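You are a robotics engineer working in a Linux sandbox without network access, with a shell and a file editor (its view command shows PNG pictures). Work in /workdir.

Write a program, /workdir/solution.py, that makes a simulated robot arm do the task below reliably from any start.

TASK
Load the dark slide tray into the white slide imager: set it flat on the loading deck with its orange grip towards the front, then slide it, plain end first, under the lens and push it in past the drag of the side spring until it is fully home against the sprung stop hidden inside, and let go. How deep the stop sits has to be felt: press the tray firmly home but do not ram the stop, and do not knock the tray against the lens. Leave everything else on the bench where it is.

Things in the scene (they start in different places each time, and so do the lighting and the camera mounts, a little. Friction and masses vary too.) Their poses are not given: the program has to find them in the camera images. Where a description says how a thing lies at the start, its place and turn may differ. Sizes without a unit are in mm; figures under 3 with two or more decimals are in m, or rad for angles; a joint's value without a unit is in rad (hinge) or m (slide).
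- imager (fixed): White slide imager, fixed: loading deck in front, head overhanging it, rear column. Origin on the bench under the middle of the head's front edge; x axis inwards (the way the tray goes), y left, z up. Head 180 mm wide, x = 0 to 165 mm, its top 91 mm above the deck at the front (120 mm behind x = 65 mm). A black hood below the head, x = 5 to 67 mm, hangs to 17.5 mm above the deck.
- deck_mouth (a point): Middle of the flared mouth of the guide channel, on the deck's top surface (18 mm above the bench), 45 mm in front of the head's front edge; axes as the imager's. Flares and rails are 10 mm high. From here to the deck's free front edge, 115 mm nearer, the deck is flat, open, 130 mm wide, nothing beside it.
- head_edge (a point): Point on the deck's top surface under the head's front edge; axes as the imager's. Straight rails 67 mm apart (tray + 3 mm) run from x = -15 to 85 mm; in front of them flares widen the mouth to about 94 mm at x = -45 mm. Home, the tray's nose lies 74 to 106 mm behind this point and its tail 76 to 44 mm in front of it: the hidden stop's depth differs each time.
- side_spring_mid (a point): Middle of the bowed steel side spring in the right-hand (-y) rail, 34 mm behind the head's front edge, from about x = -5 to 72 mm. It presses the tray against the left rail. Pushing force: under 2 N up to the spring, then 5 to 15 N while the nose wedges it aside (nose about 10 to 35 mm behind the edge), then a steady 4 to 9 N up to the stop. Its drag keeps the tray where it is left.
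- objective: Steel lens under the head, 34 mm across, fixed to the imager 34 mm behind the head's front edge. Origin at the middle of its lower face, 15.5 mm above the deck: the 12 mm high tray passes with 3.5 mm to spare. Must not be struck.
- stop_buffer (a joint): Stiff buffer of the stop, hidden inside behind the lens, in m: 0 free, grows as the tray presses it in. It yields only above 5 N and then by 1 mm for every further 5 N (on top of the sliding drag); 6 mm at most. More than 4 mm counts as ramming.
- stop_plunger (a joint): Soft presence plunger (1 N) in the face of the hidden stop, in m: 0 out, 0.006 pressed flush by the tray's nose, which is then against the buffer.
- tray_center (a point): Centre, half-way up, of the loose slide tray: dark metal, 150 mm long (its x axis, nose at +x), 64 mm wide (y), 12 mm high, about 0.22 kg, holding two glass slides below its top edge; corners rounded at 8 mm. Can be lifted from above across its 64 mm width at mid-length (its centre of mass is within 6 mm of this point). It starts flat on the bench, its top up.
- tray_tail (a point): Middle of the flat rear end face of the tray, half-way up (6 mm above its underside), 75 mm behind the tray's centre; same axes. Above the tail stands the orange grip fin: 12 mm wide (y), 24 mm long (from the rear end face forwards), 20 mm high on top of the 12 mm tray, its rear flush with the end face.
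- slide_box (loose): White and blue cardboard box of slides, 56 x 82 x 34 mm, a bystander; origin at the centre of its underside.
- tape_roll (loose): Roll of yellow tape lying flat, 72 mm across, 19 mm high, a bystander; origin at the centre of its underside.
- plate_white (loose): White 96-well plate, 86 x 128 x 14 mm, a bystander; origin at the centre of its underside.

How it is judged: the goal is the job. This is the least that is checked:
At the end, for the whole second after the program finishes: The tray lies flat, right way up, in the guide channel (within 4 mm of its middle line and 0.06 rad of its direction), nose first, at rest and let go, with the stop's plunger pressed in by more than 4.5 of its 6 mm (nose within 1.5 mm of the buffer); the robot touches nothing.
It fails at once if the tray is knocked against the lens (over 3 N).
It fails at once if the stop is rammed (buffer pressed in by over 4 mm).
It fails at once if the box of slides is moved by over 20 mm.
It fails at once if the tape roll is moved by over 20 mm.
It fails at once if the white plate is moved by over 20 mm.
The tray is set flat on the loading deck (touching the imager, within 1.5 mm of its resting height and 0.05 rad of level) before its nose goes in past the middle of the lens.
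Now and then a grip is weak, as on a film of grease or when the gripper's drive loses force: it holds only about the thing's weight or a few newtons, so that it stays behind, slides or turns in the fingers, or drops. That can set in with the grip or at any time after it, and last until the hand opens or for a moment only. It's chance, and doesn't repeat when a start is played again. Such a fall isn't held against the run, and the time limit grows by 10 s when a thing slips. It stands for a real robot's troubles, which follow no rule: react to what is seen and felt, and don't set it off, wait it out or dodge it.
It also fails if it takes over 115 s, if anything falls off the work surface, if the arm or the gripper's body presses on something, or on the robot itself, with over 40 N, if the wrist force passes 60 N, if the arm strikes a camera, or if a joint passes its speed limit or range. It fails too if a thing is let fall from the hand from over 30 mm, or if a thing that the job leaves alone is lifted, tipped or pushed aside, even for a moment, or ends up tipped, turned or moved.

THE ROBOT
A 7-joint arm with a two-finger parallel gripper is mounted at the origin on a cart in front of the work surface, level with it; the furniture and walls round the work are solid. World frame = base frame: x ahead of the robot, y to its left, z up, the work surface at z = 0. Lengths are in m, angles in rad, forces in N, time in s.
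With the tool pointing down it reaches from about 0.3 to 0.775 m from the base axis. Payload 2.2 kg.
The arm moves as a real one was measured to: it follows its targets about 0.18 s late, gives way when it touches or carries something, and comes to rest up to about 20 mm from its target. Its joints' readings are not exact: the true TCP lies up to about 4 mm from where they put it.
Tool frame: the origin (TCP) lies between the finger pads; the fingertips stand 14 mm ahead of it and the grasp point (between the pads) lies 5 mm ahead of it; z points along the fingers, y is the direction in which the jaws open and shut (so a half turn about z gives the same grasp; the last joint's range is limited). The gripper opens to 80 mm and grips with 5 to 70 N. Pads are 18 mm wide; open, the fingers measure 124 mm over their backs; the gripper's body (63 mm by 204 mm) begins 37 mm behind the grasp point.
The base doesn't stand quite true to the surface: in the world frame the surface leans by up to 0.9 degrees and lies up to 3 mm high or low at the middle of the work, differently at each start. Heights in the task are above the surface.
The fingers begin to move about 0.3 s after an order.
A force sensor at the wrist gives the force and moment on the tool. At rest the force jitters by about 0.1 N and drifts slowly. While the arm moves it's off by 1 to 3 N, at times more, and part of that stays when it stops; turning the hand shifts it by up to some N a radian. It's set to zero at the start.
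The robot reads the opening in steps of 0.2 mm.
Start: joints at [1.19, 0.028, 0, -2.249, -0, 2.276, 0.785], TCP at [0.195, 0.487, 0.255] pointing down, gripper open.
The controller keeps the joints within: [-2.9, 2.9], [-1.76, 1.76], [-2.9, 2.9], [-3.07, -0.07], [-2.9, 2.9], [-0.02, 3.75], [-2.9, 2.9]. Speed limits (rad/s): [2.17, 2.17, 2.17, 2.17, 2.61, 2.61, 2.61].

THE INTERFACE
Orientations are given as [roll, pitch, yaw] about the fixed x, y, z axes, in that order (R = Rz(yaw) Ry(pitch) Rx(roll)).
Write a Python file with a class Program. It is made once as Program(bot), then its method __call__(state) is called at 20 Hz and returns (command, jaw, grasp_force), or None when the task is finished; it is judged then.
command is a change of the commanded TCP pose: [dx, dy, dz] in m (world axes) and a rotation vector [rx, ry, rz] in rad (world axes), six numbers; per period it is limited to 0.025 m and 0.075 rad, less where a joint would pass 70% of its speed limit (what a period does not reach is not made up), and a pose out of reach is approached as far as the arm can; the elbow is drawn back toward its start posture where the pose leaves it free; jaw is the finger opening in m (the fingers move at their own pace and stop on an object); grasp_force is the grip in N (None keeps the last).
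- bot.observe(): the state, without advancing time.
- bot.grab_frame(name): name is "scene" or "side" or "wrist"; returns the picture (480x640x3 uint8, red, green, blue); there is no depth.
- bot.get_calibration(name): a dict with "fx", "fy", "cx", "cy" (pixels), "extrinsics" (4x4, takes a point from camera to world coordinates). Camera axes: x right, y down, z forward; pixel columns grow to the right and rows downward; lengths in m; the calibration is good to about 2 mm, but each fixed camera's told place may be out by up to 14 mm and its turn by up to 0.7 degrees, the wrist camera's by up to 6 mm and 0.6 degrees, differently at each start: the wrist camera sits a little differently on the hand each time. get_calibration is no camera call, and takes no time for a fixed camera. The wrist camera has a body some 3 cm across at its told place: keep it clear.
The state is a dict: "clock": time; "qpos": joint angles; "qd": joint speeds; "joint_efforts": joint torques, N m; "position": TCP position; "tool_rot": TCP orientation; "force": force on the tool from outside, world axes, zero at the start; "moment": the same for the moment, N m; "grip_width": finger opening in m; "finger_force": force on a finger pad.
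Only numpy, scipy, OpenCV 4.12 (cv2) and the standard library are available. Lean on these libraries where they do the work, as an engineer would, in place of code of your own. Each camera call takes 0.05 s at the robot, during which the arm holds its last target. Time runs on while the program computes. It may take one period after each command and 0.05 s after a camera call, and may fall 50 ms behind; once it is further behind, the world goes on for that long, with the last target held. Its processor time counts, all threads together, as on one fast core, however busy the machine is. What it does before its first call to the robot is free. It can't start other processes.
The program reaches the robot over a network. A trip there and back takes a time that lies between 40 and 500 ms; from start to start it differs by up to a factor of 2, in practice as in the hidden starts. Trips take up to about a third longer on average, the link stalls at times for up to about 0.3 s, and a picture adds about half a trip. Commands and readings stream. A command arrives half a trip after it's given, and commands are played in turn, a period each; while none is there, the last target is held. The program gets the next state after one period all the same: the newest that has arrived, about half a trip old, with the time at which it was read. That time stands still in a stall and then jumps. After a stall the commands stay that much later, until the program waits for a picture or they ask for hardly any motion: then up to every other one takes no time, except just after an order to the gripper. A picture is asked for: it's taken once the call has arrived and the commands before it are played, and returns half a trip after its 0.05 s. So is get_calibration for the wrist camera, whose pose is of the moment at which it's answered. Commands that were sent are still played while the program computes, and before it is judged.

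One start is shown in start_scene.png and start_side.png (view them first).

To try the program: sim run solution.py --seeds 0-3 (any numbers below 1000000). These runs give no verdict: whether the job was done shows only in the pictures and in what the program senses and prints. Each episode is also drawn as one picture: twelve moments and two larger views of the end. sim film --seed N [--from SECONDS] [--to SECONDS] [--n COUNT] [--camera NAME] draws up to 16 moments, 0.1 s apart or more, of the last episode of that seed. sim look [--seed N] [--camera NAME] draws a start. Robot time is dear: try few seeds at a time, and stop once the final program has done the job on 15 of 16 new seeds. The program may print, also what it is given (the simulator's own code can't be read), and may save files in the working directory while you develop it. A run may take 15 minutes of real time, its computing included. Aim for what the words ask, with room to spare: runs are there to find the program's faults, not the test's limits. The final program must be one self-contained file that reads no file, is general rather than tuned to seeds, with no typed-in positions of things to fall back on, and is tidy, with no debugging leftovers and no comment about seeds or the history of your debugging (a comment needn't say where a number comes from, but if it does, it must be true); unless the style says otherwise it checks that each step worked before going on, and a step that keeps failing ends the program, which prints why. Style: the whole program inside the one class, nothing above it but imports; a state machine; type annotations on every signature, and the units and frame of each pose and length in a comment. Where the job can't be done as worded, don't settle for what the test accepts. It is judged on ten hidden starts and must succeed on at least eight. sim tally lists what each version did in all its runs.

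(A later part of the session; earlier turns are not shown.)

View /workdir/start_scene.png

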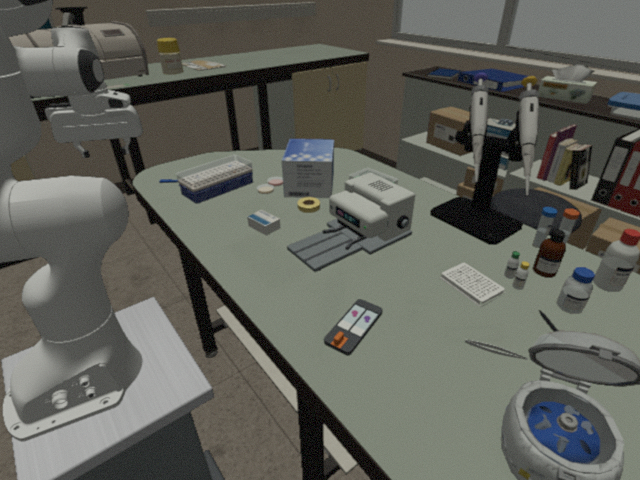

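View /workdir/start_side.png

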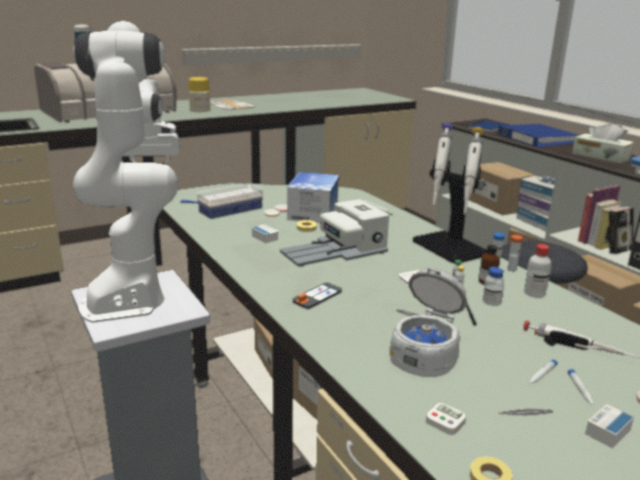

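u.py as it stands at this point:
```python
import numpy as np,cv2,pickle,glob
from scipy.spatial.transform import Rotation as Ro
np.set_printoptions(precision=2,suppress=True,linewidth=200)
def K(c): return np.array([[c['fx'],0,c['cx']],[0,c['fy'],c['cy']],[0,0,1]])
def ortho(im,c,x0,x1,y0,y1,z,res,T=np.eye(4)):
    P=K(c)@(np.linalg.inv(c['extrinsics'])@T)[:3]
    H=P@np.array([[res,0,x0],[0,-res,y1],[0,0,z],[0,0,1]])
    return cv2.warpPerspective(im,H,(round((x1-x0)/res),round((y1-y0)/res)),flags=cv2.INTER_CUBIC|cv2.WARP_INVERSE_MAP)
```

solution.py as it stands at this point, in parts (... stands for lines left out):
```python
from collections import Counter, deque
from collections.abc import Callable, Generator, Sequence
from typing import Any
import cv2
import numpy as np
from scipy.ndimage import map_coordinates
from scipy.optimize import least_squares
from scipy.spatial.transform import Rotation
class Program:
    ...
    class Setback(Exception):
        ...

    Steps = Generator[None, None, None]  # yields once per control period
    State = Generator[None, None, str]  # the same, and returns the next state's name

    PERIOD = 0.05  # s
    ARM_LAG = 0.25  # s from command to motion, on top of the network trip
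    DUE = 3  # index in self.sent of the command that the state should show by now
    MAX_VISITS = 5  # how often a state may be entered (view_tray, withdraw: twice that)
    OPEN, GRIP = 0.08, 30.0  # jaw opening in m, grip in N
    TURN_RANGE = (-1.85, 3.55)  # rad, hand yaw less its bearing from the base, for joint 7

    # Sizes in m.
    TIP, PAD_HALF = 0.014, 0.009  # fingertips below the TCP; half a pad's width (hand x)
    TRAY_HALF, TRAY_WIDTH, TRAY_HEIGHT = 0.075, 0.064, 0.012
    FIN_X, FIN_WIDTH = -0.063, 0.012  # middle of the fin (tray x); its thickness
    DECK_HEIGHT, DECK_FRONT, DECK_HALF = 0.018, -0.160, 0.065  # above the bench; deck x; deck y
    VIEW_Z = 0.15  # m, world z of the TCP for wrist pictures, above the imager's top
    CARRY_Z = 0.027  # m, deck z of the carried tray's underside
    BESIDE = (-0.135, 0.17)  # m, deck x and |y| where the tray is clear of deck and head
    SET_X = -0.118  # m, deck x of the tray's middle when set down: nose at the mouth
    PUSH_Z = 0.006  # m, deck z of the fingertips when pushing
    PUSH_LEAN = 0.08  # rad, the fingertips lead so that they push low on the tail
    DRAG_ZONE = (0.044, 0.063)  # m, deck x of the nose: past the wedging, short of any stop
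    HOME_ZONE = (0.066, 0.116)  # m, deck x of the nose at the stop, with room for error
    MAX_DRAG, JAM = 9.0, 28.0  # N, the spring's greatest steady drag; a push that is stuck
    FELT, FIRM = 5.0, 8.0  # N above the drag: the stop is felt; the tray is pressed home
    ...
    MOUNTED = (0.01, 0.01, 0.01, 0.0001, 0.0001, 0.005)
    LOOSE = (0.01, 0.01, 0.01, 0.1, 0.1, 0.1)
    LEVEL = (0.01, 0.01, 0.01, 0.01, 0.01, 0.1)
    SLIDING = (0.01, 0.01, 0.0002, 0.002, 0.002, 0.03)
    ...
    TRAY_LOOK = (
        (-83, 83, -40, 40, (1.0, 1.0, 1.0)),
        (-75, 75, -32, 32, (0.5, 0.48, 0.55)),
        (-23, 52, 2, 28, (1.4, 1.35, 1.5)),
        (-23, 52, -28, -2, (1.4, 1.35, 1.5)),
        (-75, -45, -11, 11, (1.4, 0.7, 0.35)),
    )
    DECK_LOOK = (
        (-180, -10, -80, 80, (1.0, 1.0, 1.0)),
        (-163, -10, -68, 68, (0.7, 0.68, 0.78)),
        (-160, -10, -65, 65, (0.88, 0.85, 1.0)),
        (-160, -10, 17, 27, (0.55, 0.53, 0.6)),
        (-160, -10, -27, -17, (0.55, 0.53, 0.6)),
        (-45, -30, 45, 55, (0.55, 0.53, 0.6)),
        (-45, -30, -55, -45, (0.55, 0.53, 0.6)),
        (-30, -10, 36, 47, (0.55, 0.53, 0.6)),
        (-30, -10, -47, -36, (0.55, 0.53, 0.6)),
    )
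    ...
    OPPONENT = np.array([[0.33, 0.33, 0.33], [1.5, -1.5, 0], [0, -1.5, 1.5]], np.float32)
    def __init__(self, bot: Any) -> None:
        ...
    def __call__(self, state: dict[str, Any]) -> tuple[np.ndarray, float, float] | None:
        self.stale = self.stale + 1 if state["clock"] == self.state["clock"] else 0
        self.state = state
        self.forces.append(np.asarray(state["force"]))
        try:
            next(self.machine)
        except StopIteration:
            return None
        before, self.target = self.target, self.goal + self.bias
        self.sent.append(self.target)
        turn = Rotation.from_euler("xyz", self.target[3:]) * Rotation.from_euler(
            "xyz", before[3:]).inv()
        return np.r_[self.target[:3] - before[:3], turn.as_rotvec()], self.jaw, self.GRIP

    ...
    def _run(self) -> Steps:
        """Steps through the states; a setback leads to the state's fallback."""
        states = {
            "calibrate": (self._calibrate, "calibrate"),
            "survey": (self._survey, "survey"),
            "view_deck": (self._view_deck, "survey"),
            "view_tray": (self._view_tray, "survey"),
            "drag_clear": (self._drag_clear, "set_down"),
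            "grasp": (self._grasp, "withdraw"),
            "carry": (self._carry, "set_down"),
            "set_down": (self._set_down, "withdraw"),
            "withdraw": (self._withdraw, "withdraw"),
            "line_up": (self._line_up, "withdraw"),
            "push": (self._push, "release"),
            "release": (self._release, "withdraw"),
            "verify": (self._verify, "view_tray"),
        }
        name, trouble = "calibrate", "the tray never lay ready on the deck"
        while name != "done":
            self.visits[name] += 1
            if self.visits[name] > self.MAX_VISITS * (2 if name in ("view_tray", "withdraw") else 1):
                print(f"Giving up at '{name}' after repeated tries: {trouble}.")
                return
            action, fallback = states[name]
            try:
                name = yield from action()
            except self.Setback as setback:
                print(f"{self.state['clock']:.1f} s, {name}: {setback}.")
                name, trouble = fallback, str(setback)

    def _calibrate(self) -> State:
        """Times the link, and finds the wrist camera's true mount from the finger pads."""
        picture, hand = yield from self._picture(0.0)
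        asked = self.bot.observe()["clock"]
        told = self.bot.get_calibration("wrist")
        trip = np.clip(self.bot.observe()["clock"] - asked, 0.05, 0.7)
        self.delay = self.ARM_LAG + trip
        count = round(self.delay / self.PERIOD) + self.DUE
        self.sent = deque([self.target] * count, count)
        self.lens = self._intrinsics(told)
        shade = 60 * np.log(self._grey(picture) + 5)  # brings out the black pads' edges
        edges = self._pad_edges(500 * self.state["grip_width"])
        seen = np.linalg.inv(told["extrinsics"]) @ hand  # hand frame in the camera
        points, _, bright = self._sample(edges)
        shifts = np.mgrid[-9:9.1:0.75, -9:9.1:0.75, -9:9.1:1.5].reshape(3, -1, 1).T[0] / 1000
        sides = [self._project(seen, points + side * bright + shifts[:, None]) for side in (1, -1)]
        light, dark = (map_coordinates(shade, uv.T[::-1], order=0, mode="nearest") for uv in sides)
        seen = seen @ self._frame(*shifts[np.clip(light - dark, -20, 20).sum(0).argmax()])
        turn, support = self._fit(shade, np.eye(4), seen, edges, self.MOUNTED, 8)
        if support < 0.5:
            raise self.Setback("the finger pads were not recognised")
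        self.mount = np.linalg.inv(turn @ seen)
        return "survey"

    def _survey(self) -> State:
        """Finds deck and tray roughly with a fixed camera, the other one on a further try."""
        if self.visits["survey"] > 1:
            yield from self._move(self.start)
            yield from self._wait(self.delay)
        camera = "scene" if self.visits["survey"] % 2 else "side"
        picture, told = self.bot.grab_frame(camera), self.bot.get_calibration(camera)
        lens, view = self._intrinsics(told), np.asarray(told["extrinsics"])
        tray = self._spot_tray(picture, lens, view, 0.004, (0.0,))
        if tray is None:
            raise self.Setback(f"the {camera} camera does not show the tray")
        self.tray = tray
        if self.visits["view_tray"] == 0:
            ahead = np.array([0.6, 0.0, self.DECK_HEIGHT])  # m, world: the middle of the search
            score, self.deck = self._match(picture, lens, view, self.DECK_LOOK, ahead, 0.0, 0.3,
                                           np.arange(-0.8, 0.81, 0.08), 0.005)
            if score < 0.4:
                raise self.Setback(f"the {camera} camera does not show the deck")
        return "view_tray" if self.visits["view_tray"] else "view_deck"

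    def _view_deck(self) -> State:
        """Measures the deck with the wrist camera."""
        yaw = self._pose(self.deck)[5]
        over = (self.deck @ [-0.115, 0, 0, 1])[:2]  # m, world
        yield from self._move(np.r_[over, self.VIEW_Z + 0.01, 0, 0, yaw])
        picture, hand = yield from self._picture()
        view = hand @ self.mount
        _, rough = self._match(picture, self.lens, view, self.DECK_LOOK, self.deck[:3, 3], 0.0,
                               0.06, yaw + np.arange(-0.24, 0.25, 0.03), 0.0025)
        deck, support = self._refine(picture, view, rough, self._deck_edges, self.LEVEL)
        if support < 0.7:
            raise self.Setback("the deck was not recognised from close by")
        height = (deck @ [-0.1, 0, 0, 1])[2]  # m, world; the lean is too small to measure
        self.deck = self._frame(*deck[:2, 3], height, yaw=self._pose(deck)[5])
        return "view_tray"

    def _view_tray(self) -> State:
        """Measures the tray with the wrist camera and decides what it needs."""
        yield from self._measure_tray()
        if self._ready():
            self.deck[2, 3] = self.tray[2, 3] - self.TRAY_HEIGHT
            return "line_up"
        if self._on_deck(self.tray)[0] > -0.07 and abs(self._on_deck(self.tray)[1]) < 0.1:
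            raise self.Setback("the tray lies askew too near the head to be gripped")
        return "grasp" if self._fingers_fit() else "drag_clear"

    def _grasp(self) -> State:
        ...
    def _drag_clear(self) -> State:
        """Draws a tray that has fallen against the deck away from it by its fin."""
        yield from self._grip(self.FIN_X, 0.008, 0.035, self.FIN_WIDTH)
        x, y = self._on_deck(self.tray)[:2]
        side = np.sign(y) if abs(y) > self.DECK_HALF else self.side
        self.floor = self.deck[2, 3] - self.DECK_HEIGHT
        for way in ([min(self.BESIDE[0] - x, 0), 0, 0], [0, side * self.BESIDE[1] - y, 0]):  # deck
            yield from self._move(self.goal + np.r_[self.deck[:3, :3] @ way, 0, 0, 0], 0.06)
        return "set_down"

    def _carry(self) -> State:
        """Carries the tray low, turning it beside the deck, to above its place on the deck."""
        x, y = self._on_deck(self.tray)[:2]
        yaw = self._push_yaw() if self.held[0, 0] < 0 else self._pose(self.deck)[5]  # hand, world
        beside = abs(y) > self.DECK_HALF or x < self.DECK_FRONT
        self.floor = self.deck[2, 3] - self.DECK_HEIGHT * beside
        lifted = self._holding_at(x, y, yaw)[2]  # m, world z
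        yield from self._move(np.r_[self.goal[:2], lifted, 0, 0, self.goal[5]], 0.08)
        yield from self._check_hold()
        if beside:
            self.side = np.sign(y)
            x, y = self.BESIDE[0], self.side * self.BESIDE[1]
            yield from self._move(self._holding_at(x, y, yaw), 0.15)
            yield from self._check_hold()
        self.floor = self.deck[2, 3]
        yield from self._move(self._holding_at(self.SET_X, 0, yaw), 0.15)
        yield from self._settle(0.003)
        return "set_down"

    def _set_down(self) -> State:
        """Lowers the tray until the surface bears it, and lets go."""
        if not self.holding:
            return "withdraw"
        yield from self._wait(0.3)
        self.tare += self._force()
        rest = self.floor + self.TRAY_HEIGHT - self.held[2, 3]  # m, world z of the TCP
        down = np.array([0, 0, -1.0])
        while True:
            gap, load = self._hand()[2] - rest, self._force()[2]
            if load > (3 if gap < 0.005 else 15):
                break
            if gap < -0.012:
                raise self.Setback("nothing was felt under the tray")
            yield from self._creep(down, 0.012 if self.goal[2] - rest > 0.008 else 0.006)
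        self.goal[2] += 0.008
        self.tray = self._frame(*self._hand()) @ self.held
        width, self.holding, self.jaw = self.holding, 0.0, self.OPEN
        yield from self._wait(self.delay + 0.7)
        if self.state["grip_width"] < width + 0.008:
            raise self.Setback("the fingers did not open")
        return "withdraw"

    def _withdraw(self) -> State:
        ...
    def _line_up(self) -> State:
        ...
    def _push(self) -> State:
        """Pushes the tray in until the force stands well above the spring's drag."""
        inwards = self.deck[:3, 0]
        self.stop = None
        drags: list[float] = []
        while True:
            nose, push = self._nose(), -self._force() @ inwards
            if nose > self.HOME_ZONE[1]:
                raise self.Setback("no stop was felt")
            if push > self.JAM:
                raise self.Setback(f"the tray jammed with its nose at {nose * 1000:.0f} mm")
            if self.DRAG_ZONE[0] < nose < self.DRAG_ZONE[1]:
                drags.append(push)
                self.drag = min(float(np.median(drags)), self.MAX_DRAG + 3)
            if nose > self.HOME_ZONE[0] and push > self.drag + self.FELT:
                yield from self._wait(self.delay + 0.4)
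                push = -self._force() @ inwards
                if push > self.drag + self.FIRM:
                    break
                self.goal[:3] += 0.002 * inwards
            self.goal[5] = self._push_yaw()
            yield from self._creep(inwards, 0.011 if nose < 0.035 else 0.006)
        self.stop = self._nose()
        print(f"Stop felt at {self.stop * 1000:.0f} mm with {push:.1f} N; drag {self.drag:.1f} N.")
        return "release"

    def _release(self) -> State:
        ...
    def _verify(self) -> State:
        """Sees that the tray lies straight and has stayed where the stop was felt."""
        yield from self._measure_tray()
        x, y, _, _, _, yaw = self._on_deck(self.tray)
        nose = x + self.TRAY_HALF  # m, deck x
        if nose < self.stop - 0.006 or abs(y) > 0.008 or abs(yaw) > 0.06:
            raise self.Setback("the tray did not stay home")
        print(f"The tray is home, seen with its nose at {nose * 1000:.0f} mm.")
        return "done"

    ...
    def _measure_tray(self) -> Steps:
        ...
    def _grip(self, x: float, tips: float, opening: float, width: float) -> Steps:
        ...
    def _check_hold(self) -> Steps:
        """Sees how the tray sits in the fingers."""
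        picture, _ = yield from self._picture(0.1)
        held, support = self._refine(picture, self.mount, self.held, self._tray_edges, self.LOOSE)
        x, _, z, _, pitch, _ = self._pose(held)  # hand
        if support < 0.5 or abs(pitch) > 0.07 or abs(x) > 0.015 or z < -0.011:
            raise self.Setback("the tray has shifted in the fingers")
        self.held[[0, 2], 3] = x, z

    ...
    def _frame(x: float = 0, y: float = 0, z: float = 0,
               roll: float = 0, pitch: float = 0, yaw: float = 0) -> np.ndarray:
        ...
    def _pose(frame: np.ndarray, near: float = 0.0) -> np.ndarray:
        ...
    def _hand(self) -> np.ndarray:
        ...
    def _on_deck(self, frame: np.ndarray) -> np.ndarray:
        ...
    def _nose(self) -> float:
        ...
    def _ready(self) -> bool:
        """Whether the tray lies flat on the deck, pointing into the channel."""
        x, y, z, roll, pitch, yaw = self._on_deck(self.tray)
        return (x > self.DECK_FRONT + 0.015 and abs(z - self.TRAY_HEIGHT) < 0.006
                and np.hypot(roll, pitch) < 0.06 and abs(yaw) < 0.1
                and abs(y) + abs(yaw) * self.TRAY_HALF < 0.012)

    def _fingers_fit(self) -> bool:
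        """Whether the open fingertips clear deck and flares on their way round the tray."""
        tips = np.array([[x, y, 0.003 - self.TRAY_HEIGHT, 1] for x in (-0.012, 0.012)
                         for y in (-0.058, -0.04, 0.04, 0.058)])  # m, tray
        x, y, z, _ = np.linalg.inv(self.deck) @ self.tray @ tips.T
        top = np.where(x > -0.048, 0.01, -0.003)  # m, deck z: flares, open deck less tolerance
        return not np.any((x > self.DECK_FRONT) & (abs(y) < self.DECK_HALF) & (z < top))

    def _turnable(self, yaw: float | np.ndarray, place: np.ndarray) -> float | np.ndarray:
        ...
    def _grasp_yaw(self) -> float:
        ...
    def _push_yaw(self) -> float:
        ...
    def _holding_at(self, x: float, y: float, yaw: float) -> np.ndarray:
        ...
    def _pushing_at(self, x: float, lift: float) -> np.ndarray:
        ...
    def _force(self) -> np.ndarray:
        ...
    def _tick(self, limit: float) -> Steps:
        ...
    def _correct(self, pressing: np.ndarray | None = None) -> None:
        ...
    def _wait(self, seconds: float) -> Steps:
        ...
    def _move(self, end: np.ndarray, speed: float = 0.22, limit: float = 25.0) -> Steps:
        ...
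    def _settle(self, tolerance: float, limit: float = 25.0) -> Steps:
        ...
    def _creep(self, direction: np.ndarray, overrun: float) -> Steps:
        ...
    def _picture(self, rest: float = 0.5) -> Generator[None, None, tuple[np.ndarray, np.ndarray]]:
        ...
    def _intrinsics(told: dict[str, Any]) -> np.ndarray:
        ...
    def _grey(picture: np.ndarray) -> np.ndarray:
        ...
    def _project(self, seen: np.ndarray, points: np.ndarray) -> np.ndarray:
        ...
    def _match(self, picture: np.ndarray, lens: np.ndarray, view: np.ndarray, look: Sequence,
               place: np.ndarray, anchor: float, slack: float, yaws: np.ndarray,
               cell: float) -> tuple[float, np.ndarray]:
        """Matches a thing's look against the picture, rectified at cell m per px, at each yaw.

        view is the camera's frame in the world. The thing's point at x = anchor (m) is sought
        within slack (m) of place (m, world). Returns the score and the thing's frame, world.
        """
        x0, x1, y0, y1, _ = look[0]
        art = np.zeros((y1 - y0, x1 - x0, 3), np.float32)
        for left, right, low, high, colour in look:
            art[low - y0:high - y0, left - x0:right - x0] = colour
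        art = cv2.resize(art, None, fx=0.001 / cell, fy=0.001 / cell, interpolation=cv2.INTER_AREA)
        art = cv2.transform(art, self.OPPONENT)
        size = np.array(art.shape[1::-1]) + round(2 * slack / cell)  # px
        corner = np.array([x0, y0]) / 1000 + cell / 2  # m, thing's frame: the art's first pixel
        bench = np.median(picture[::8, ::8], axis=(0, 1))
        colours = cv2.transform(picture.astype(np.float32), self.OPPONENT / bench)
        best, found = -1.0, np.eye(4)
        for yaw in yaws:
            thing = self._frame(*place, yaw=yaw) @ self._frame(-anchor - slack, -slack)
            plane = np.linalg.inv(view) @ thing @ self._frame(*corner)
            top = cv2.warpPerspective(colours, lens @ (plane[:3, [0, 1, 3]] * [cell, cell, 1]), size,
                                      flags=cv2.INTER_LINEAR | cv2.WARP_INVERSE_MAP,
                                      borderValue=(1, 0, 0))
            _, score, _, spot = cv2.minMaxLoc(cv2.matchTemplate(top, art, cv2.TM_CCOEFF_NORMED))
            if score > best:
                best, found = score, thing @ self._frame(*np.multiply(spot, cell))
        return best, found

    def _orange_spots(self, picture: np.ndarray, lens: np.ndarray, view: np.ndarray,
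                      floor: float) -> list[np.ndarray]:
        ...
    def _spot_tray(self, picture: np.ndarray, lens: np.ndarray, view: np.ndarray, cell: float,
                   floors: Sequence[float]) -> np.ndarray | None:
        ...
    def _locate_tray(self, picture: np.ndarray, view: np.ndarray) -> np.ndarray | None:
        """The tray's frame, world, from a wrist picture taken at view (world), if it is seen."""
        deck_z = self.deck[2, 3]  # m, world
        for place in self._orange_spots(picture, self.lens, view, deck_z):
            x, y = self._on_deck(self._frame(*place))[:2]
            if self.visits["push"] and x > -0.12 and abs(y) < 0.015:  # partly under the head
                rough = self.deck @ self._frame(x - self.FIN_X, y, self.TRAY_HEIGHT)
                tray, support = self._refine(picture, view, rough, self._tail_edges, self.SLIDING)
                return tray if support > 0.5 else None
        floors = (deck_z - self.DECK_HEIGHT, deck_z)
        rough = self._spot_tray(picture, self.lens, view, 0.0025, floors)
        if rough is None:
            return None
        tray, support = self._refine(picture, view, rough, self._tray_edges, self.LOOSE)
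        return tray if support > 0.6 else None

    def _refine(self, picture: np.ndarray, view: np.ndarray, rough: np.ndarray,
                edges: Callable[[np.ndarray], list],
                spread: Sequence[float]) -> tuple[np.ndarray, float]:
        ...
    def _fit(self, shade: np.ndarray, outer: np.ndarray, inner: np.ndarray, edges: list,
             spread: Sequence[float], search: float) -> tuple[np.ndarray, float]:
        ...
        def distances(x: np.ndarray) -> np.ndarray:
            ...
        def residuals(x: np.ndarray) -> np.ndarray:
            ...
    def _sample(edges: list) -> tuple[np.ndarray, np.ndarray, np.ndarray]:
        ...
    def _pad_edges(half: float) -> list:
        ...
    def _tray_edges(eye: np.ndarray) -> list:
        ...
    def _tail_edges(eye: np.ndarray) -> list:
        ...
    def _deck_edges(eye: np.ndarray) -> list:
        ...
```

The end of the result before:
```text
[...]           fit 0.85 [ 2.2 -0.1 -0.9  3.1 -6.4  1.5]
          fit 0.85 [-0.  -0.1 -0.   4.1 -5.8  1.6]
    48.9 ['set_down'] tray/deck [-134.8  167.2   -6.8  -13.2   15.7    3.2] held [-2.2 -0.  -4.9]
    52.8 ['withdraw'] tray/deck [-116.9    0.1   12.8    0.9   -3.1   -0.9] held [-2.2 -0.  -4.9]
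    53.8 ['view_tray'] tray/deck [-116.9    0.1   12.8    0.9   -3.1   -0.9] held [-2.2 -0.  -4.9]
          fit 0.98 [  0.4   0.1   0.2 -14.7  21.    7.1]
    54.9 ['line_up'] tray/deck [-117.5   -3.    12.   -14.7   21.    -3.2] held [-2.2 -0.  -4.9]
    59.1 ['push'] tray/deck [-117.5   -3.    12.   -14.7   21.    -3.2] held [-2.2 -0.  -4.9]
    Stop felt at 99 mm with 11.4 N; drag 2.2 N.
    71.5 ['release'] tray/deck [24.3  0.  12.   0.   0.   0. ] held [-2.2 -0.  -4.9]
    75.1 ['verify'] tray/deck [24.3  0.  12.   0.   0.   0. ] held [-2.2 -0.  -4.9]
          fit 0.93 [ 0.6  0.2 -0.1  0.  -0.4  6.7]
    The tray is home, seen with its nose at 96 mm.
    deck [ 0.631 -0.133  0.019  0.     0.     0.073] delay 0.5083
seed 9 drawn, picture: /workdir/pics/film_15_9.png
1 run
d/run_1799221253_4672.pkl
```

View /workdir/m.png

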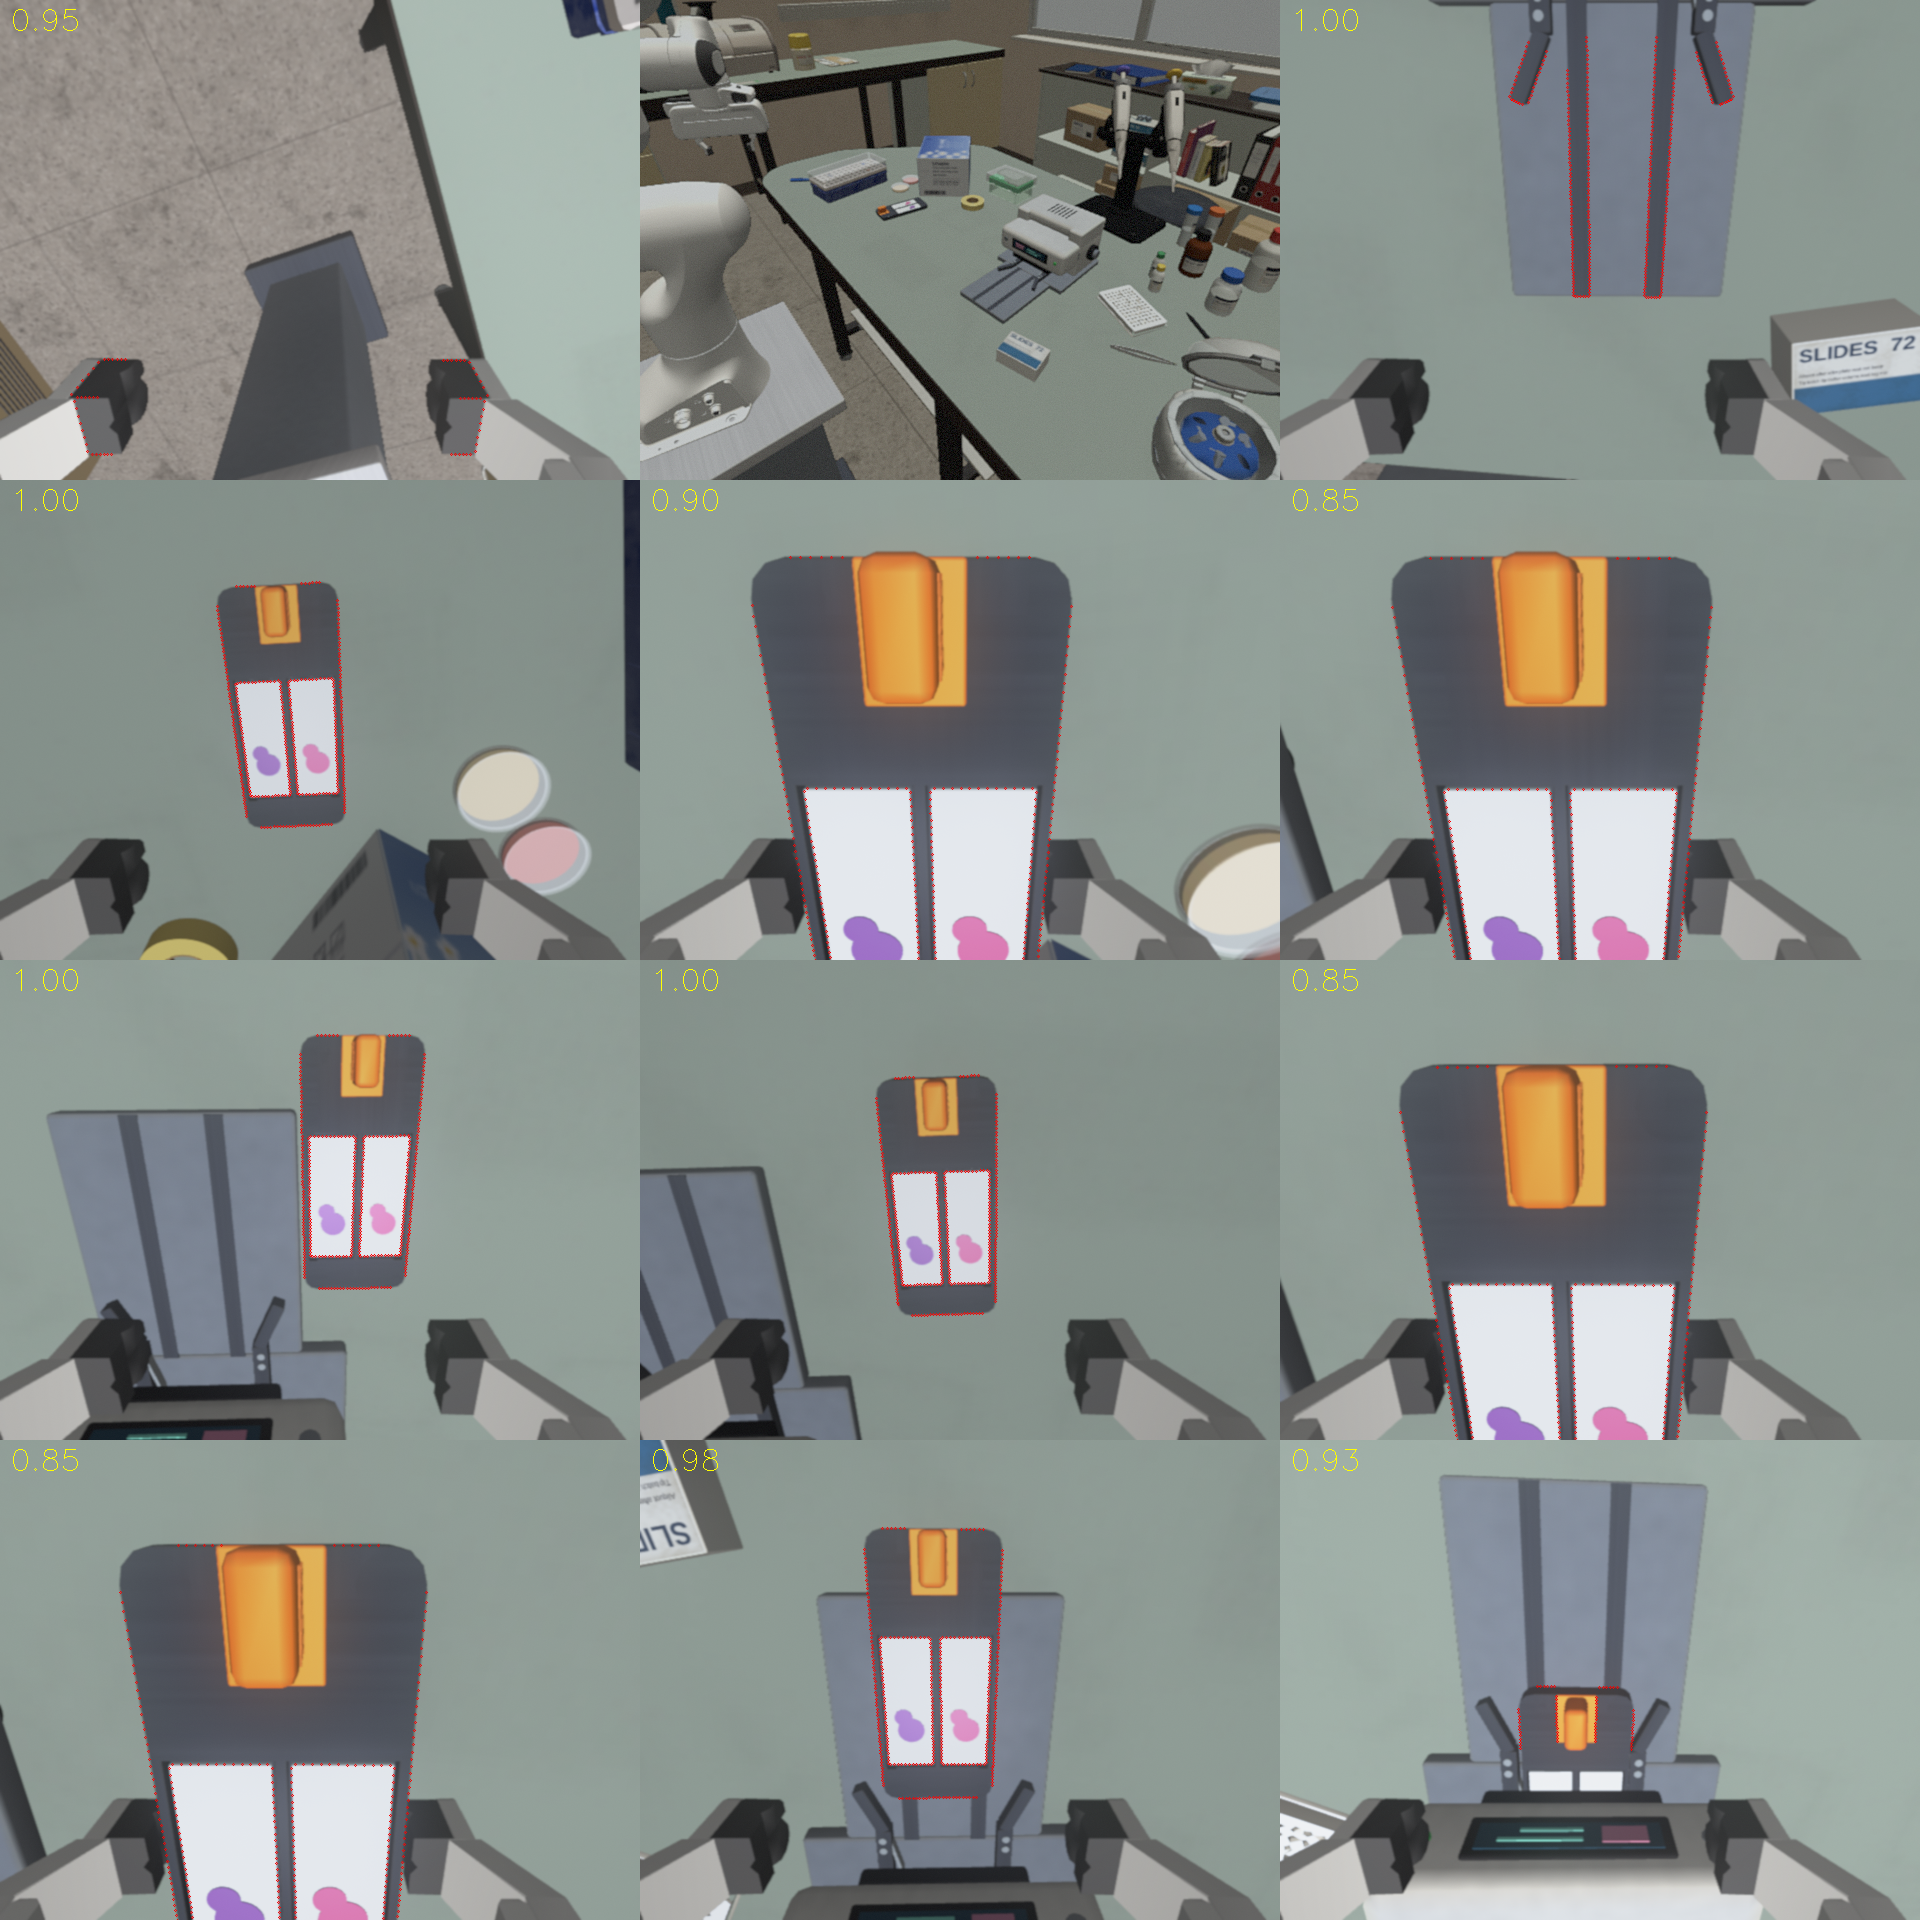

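```bash
cd /workdir; cat > e8.py <<'E'
exec(open('ed.py').read())
rep('''            x, y = self.BESIDE[0], self.side * self.BESIDE[1]
            yield from self._move(self._holding_at(x, y, yaw), 0.15)
''','''            turned = self._holding_at(self.BESIDE[0], self.side * self.BESIDE[1], yaw)  # world
            yield from self._move(np.r_[turned[:3], self.goal[3:]], 0.15)
            yield from self._move(turned)
''')
rep("MAX_VISITS = 5","MAX_VISITS = 4")
rep('''            if self.visits[name] > self.MAX_VISITS * (2 if name in ("view_tray", "withdraw") else 1):
''','''            allowed = self.MAX_VISITS * (2 if name in ("view_tray", "withdraw") else 1)
            if self.visits[name] > allowed:
''')
rep("# m, world; the lean is too small to measure","# m, world; the deck is taken as level")
rep('''            top = cv2.warpPerspective(colours, lens @ (plane[:3, [0, 1, 3]] * [cell, cell, 1]), size,
                                      flags=cv2.INTER_LINEAR | cv2.WARP_INVERSE_MAP,
                                      borderValue=(1, 0, 0))
''','''            warp = lens @ (plane[:3, [0, 1, 3]] * [cell, cell, 1])
            top = cv2.warpPerspective(colours, warp, size, borderValue=(1, 0, 0),
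                                      flags=cv2.INTER_LINEAR | cv2.WARP_INVERSE_MAP)
''')
rep('''        turn = Rotation.from_euler("xyz", self.target[3:]) * Rotation.from_euler(
            "xyz", before[3:]).inv()
''','''        old, new = Rotation.from_euler("xyz", [before[3:], self.target[3:]])
        turn = new * old.inv()
''')
rep('''        old, new = Rotation.from_euler("xyz", [before[3:], self.target[3:]])
''','''        old, new = (Rotation.from_euler("xyz", pose[3:]) for pose in (before, self.target))
''')
rep('''        shifts = np.mgrid[-9:9.1:0.75, -9:9.1:0.75, -9:9.1:1.5].reshape(3, -1, 1).T[0] / 1000
''','''        shifts = np.mgrid[-9:9.1:0.75, -9:9.1:0.75, -9:9.1:1.5].reshape(3, -1).T / 1000  # m, hand
''')
rep("        turn, support = self._fit(shade","        nudge, support = self._fit(shade")
rep("np.linalg.inv(turn @ seen)","np.linalg.inv(nudge @ seen)")
rep("ahead = np.array([0.6, 0.0, self.DECK_HEIGHT])  # m, world: the middle of the search","ahead = np.array([0.6, 0.0, self.DECK_HEIGHT])  # m, world; sought 0.3 m all round it")
rep('''        x, y = self._on_deck(self.tray)[:2]
        side =''','''        x, y = self._on_deck(self.tray)[:2]  # m, deck
        side =''')
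rep('''        x, y = self._on_deck(self.tray)[:2]
        yaw =''','''        x, y = self._on_deck(self.tray)[:2]  # m, deck
        yaw =''')
rep('''            x, y = self._on_deck(self.tray)[:2]
            x = min(x, -0.05) if self._ready() else x  # m, deck: the''','''            x, y = self._on_deck(self.tray)[:2]  # m, deck
            x = min(x, -0.05) if self._ready() else x  # the''')
rep('''        if self._on_deck(self.tray)[0] > -0.07 and abs(self._on_deck(self.tray)[1]) < 0.1:
''','''        x, y = self._on_deck(self.tray)[:2]  # m, deck
        if x > -0.07 and abs(y) < 0.1:
''')
rep("        for way in ([min(self.BESIDE[0] - x, 0), 0, 0], [0, side * self.BESIDE[1] - y, 0]):  # deck\n","        back, aside = min(self.BESIDE[0] - x, 0), side * self.BESIDE[1] - y  # m, deck\n        for way in ([back, 0, 0], [0, aside, 0]):\n")
rep("self._hand()[2] - rest, self._force()[2]\n","self._hand()[2] - rest, self._force()[2]  # m, N\n")
rep("            if load > (3 if gap < 0.005 else 15):\n","            if load > (3 if gap < 0.005 else 15):  # a tray that touches early is pressed level\n")
rep("        self.goal[2] += 0.008\n","        self.goal[2] += 0.008  # m, takes back the overrun before the fingers open\n")
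rep("self._nose(), -self._force() @ inwards\n","self._nose(), -self._force() @ inwards  # m of deck x, N\n")
rep("        inwards = self.deck[:3, 0]\n","        inwards = self.deck[:3, 0]  # unit vector, world\n")
rep("        x, y, _, _, _, yaw = self._on_deck(self.tray)\n","        x, y, _, _, _, yaw = self._on_deck(self.tray)  # m, rad, deck\n")
rep("        x, y, z, roll, pitch, yaw = self._on_deck(self.tray)\n","        x, y, z, roll, pitch, yaw = self._on_deck(self.tray)  # m, rad, deck\n")
rep("self._pose(held)  # hand","self._pose(held)  # m, rad, hand")
rep("self._on_deck(self._frame(*place))[:2]\n","self._on_deck(self._frame(*place))[:2]  # m, deck\n")
rep("@ self.tray @ tips.T\n","@ self.tray @ tips.T  # m, deck\n")
rep("        view = hand @ self.mount\n","        view = hand @ self.mount  # the camera's frame in the world\n")
open('solution.py','w').write(s)
E
python e8.py; awk 'length>100{print FILENAME": "FNR}' solution.py; sim run solution.py --seeds 100-103
```

```text
seed 100: ran (48.6 s, 1.96 s of it while the program computed)
  peaks (forces smoothed over 0.04 s; joint_speed as a share of its limit): {'wrist_N': 11.08, 'joint_speed': 0.42}
  printed:
    Stop felt at 107 mm with 10.5 N; drag 2.5 N.
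    The tray is home, seen with its nose at 107 mm.
seed 101: ran (57.18 s, 1.99 s of it while the program computed)
  peaks (forces smoothed over 0.04 s; joint_speed as a share of its limit): {'wrist_N': 12.28, 'joint_speed': 0.67}
  printed:
    Stop felt at 85 mm with 11.0 N; drag 2.2 N.
    The tray is home, seen with its nose at 86 mm.
seed 102: ran (61.21 s, 2.73 s of it while the program computed)
  peaks (forces smoothed over 0.04 s; joint_speed as a share of its limit): {'wrist_N': 10.98, 'joint_speed': 0.48}
  printed:
    14.1 s, carry: the tray slipped out of the fingers.
    Stop felt at 97 mm with 10.7 N; drag 2.3 N.
    The tray is home, seen with its nose at 97 mm.
seed 103: ran (56.31 s, 1.84 s of it while the program computed)
  peaks (forces smoothed over 0.04 s; joint_speed as a share of its limit): {'wrist_N': 12.3, 'joint_speed': 0.62}
  printed:
    Stop felt at 104 mm with 11.2 N; drag 2.9 N.
    The tray is home, seen with its nose at 104 mm.
seed 100 drawn, picture: /workdir/pics/film_19_100.png
seed 101 drawn, picture: /workdir/pics/film_19_101.png
seed 102 drawn, picture: /workdir/pics/film_19_102.png
seed 103 drawn, picture: /workdir/pics/film_19_103.png
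4 run
```

View /workdir/pics/film_19_102.png

```bash
cd /workdir; sim film --seed 100 --from 36 --to 46 --n 6 --camera side; sim film --seed 103 --from 20 --to 30 --n 9 --camera scene
```

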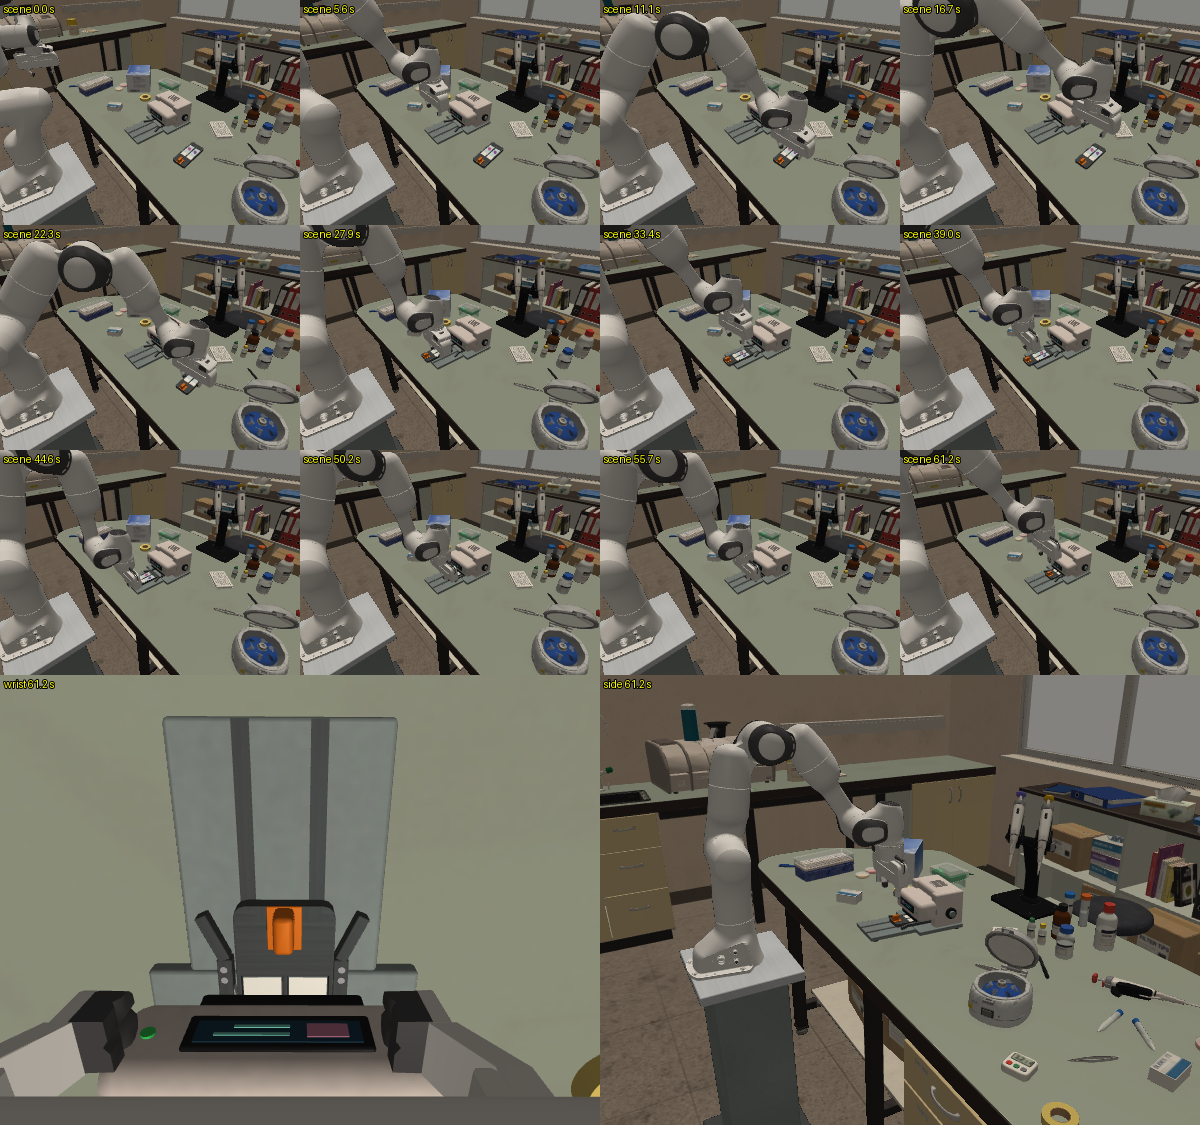

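```text
picture: /workdir/pics/part_0_100.png
picture: /workdir/pics/part_1_103.png
```

View /workdir/pics/part_0_100.png

View /workdir/pics/part_1_103.png

```bash
cd /workdir; python - <<'E'
from u import *
lim=np.array([2.17]*4+[2.61]*3)
for f in sorted(glob.glob('d/run_*')):
    R=pickle.load(open(f,'rb')); v=np.abs([l[1]['qd'] for l in R['log']])/lim; i=v.max(1).argmax(); b=np.abs([l[3] for l in R['log']])
    print(v.max(0),R['log'][i][0],'bias max',b.max(0)*1000,'q4',min(l[1]['qpos'][3] for l in R['log']).round(2))
E
```

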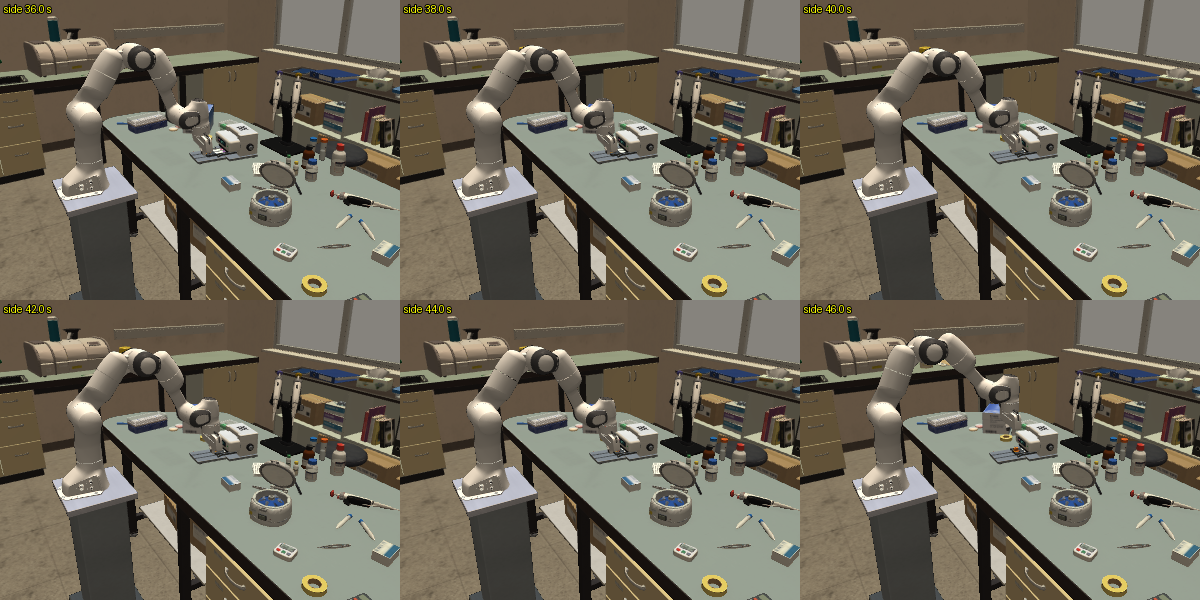

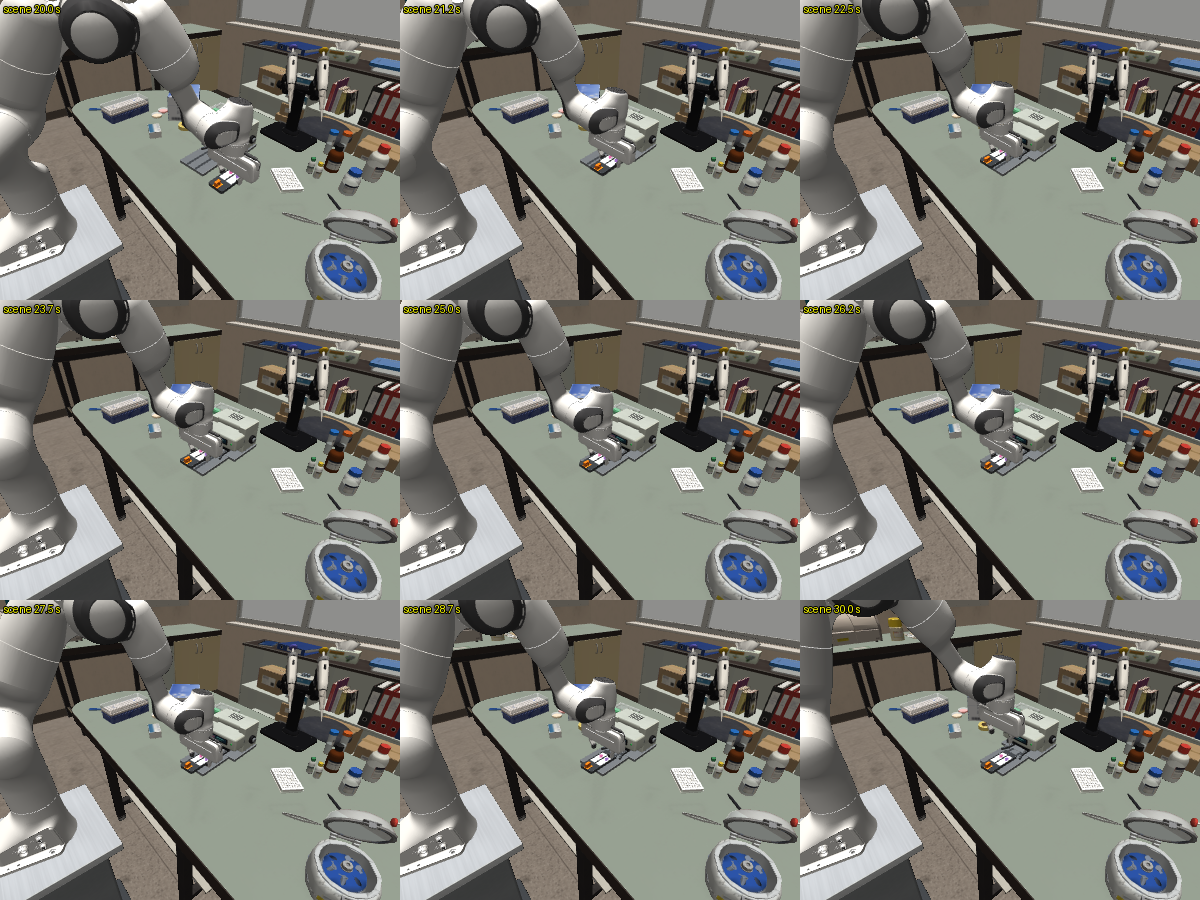

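```text
[0.22 0.24 0.12 0.43 0.12 0.35 0.4 ] line_up bias max [23.84 12.4  16.69 22.76 69.45 27.75] q4 -2.68
[0.21 0.26 0.15 0.38 0.16 0.19 0.48] view_tray bias max [17.66  8.69 18.55 25.94 59.23 33.22] q4 -2.76
[0.22 0.29 0.13 0.41 0.08 0.2  0.55] view_tray bias max [22.43  6.69 23.93 20.33 71.11 22.56] q4 -2.94
[0.22 0.31 0.13 0.47 0.12 0.2  0.54] carry bias max [10.13  6.29 12.16 15.37 28.4  18.67] q4 -2.63
[0.27 0.33 0.13 0.4  0.08 0.26 0.49] view_tray bias max [ 9.48  5.53 11.37 26.5  24.26 19.84] q4 -3.03
[0.22 0.32 0.15 0.46 0.12 0.19 0.52] carry bias max [11.53  6.23 11.61 16.28 27.45 21.03] q4 -2.73
[0.22 0.27 0.12 0.41 0.13 0.18 0.59] view_tray bias max [10.35  6.29 14.46 15.69 38.35 23.1 ] q4 -2.76
[0.22 0.3  0.13 0.47 0.12 0.2  0.54] carry bias max [10.47  6.3  12.2  24.2  25.   20.16] q4 -2.63
[0.25 0.3  0.13 0.42 0.13 0.18 0.54] view_tray bias max [11.23  8.7  12.25 20.94 25.7  23.76] q4 -2.79
[0.27 0.25 0.16 0.22 0.11 0.21 0.5 ] carry bias max [10.51  6.15 11.22 17.32 31.72 23.4 ] q4 -2.95
[0.25 0.27 0.15 0.25 0.15 0.21 0.31] view_tray bias max [10.56  6.68 13.67 18.97 28.83 22.58] q4 -2.73
```

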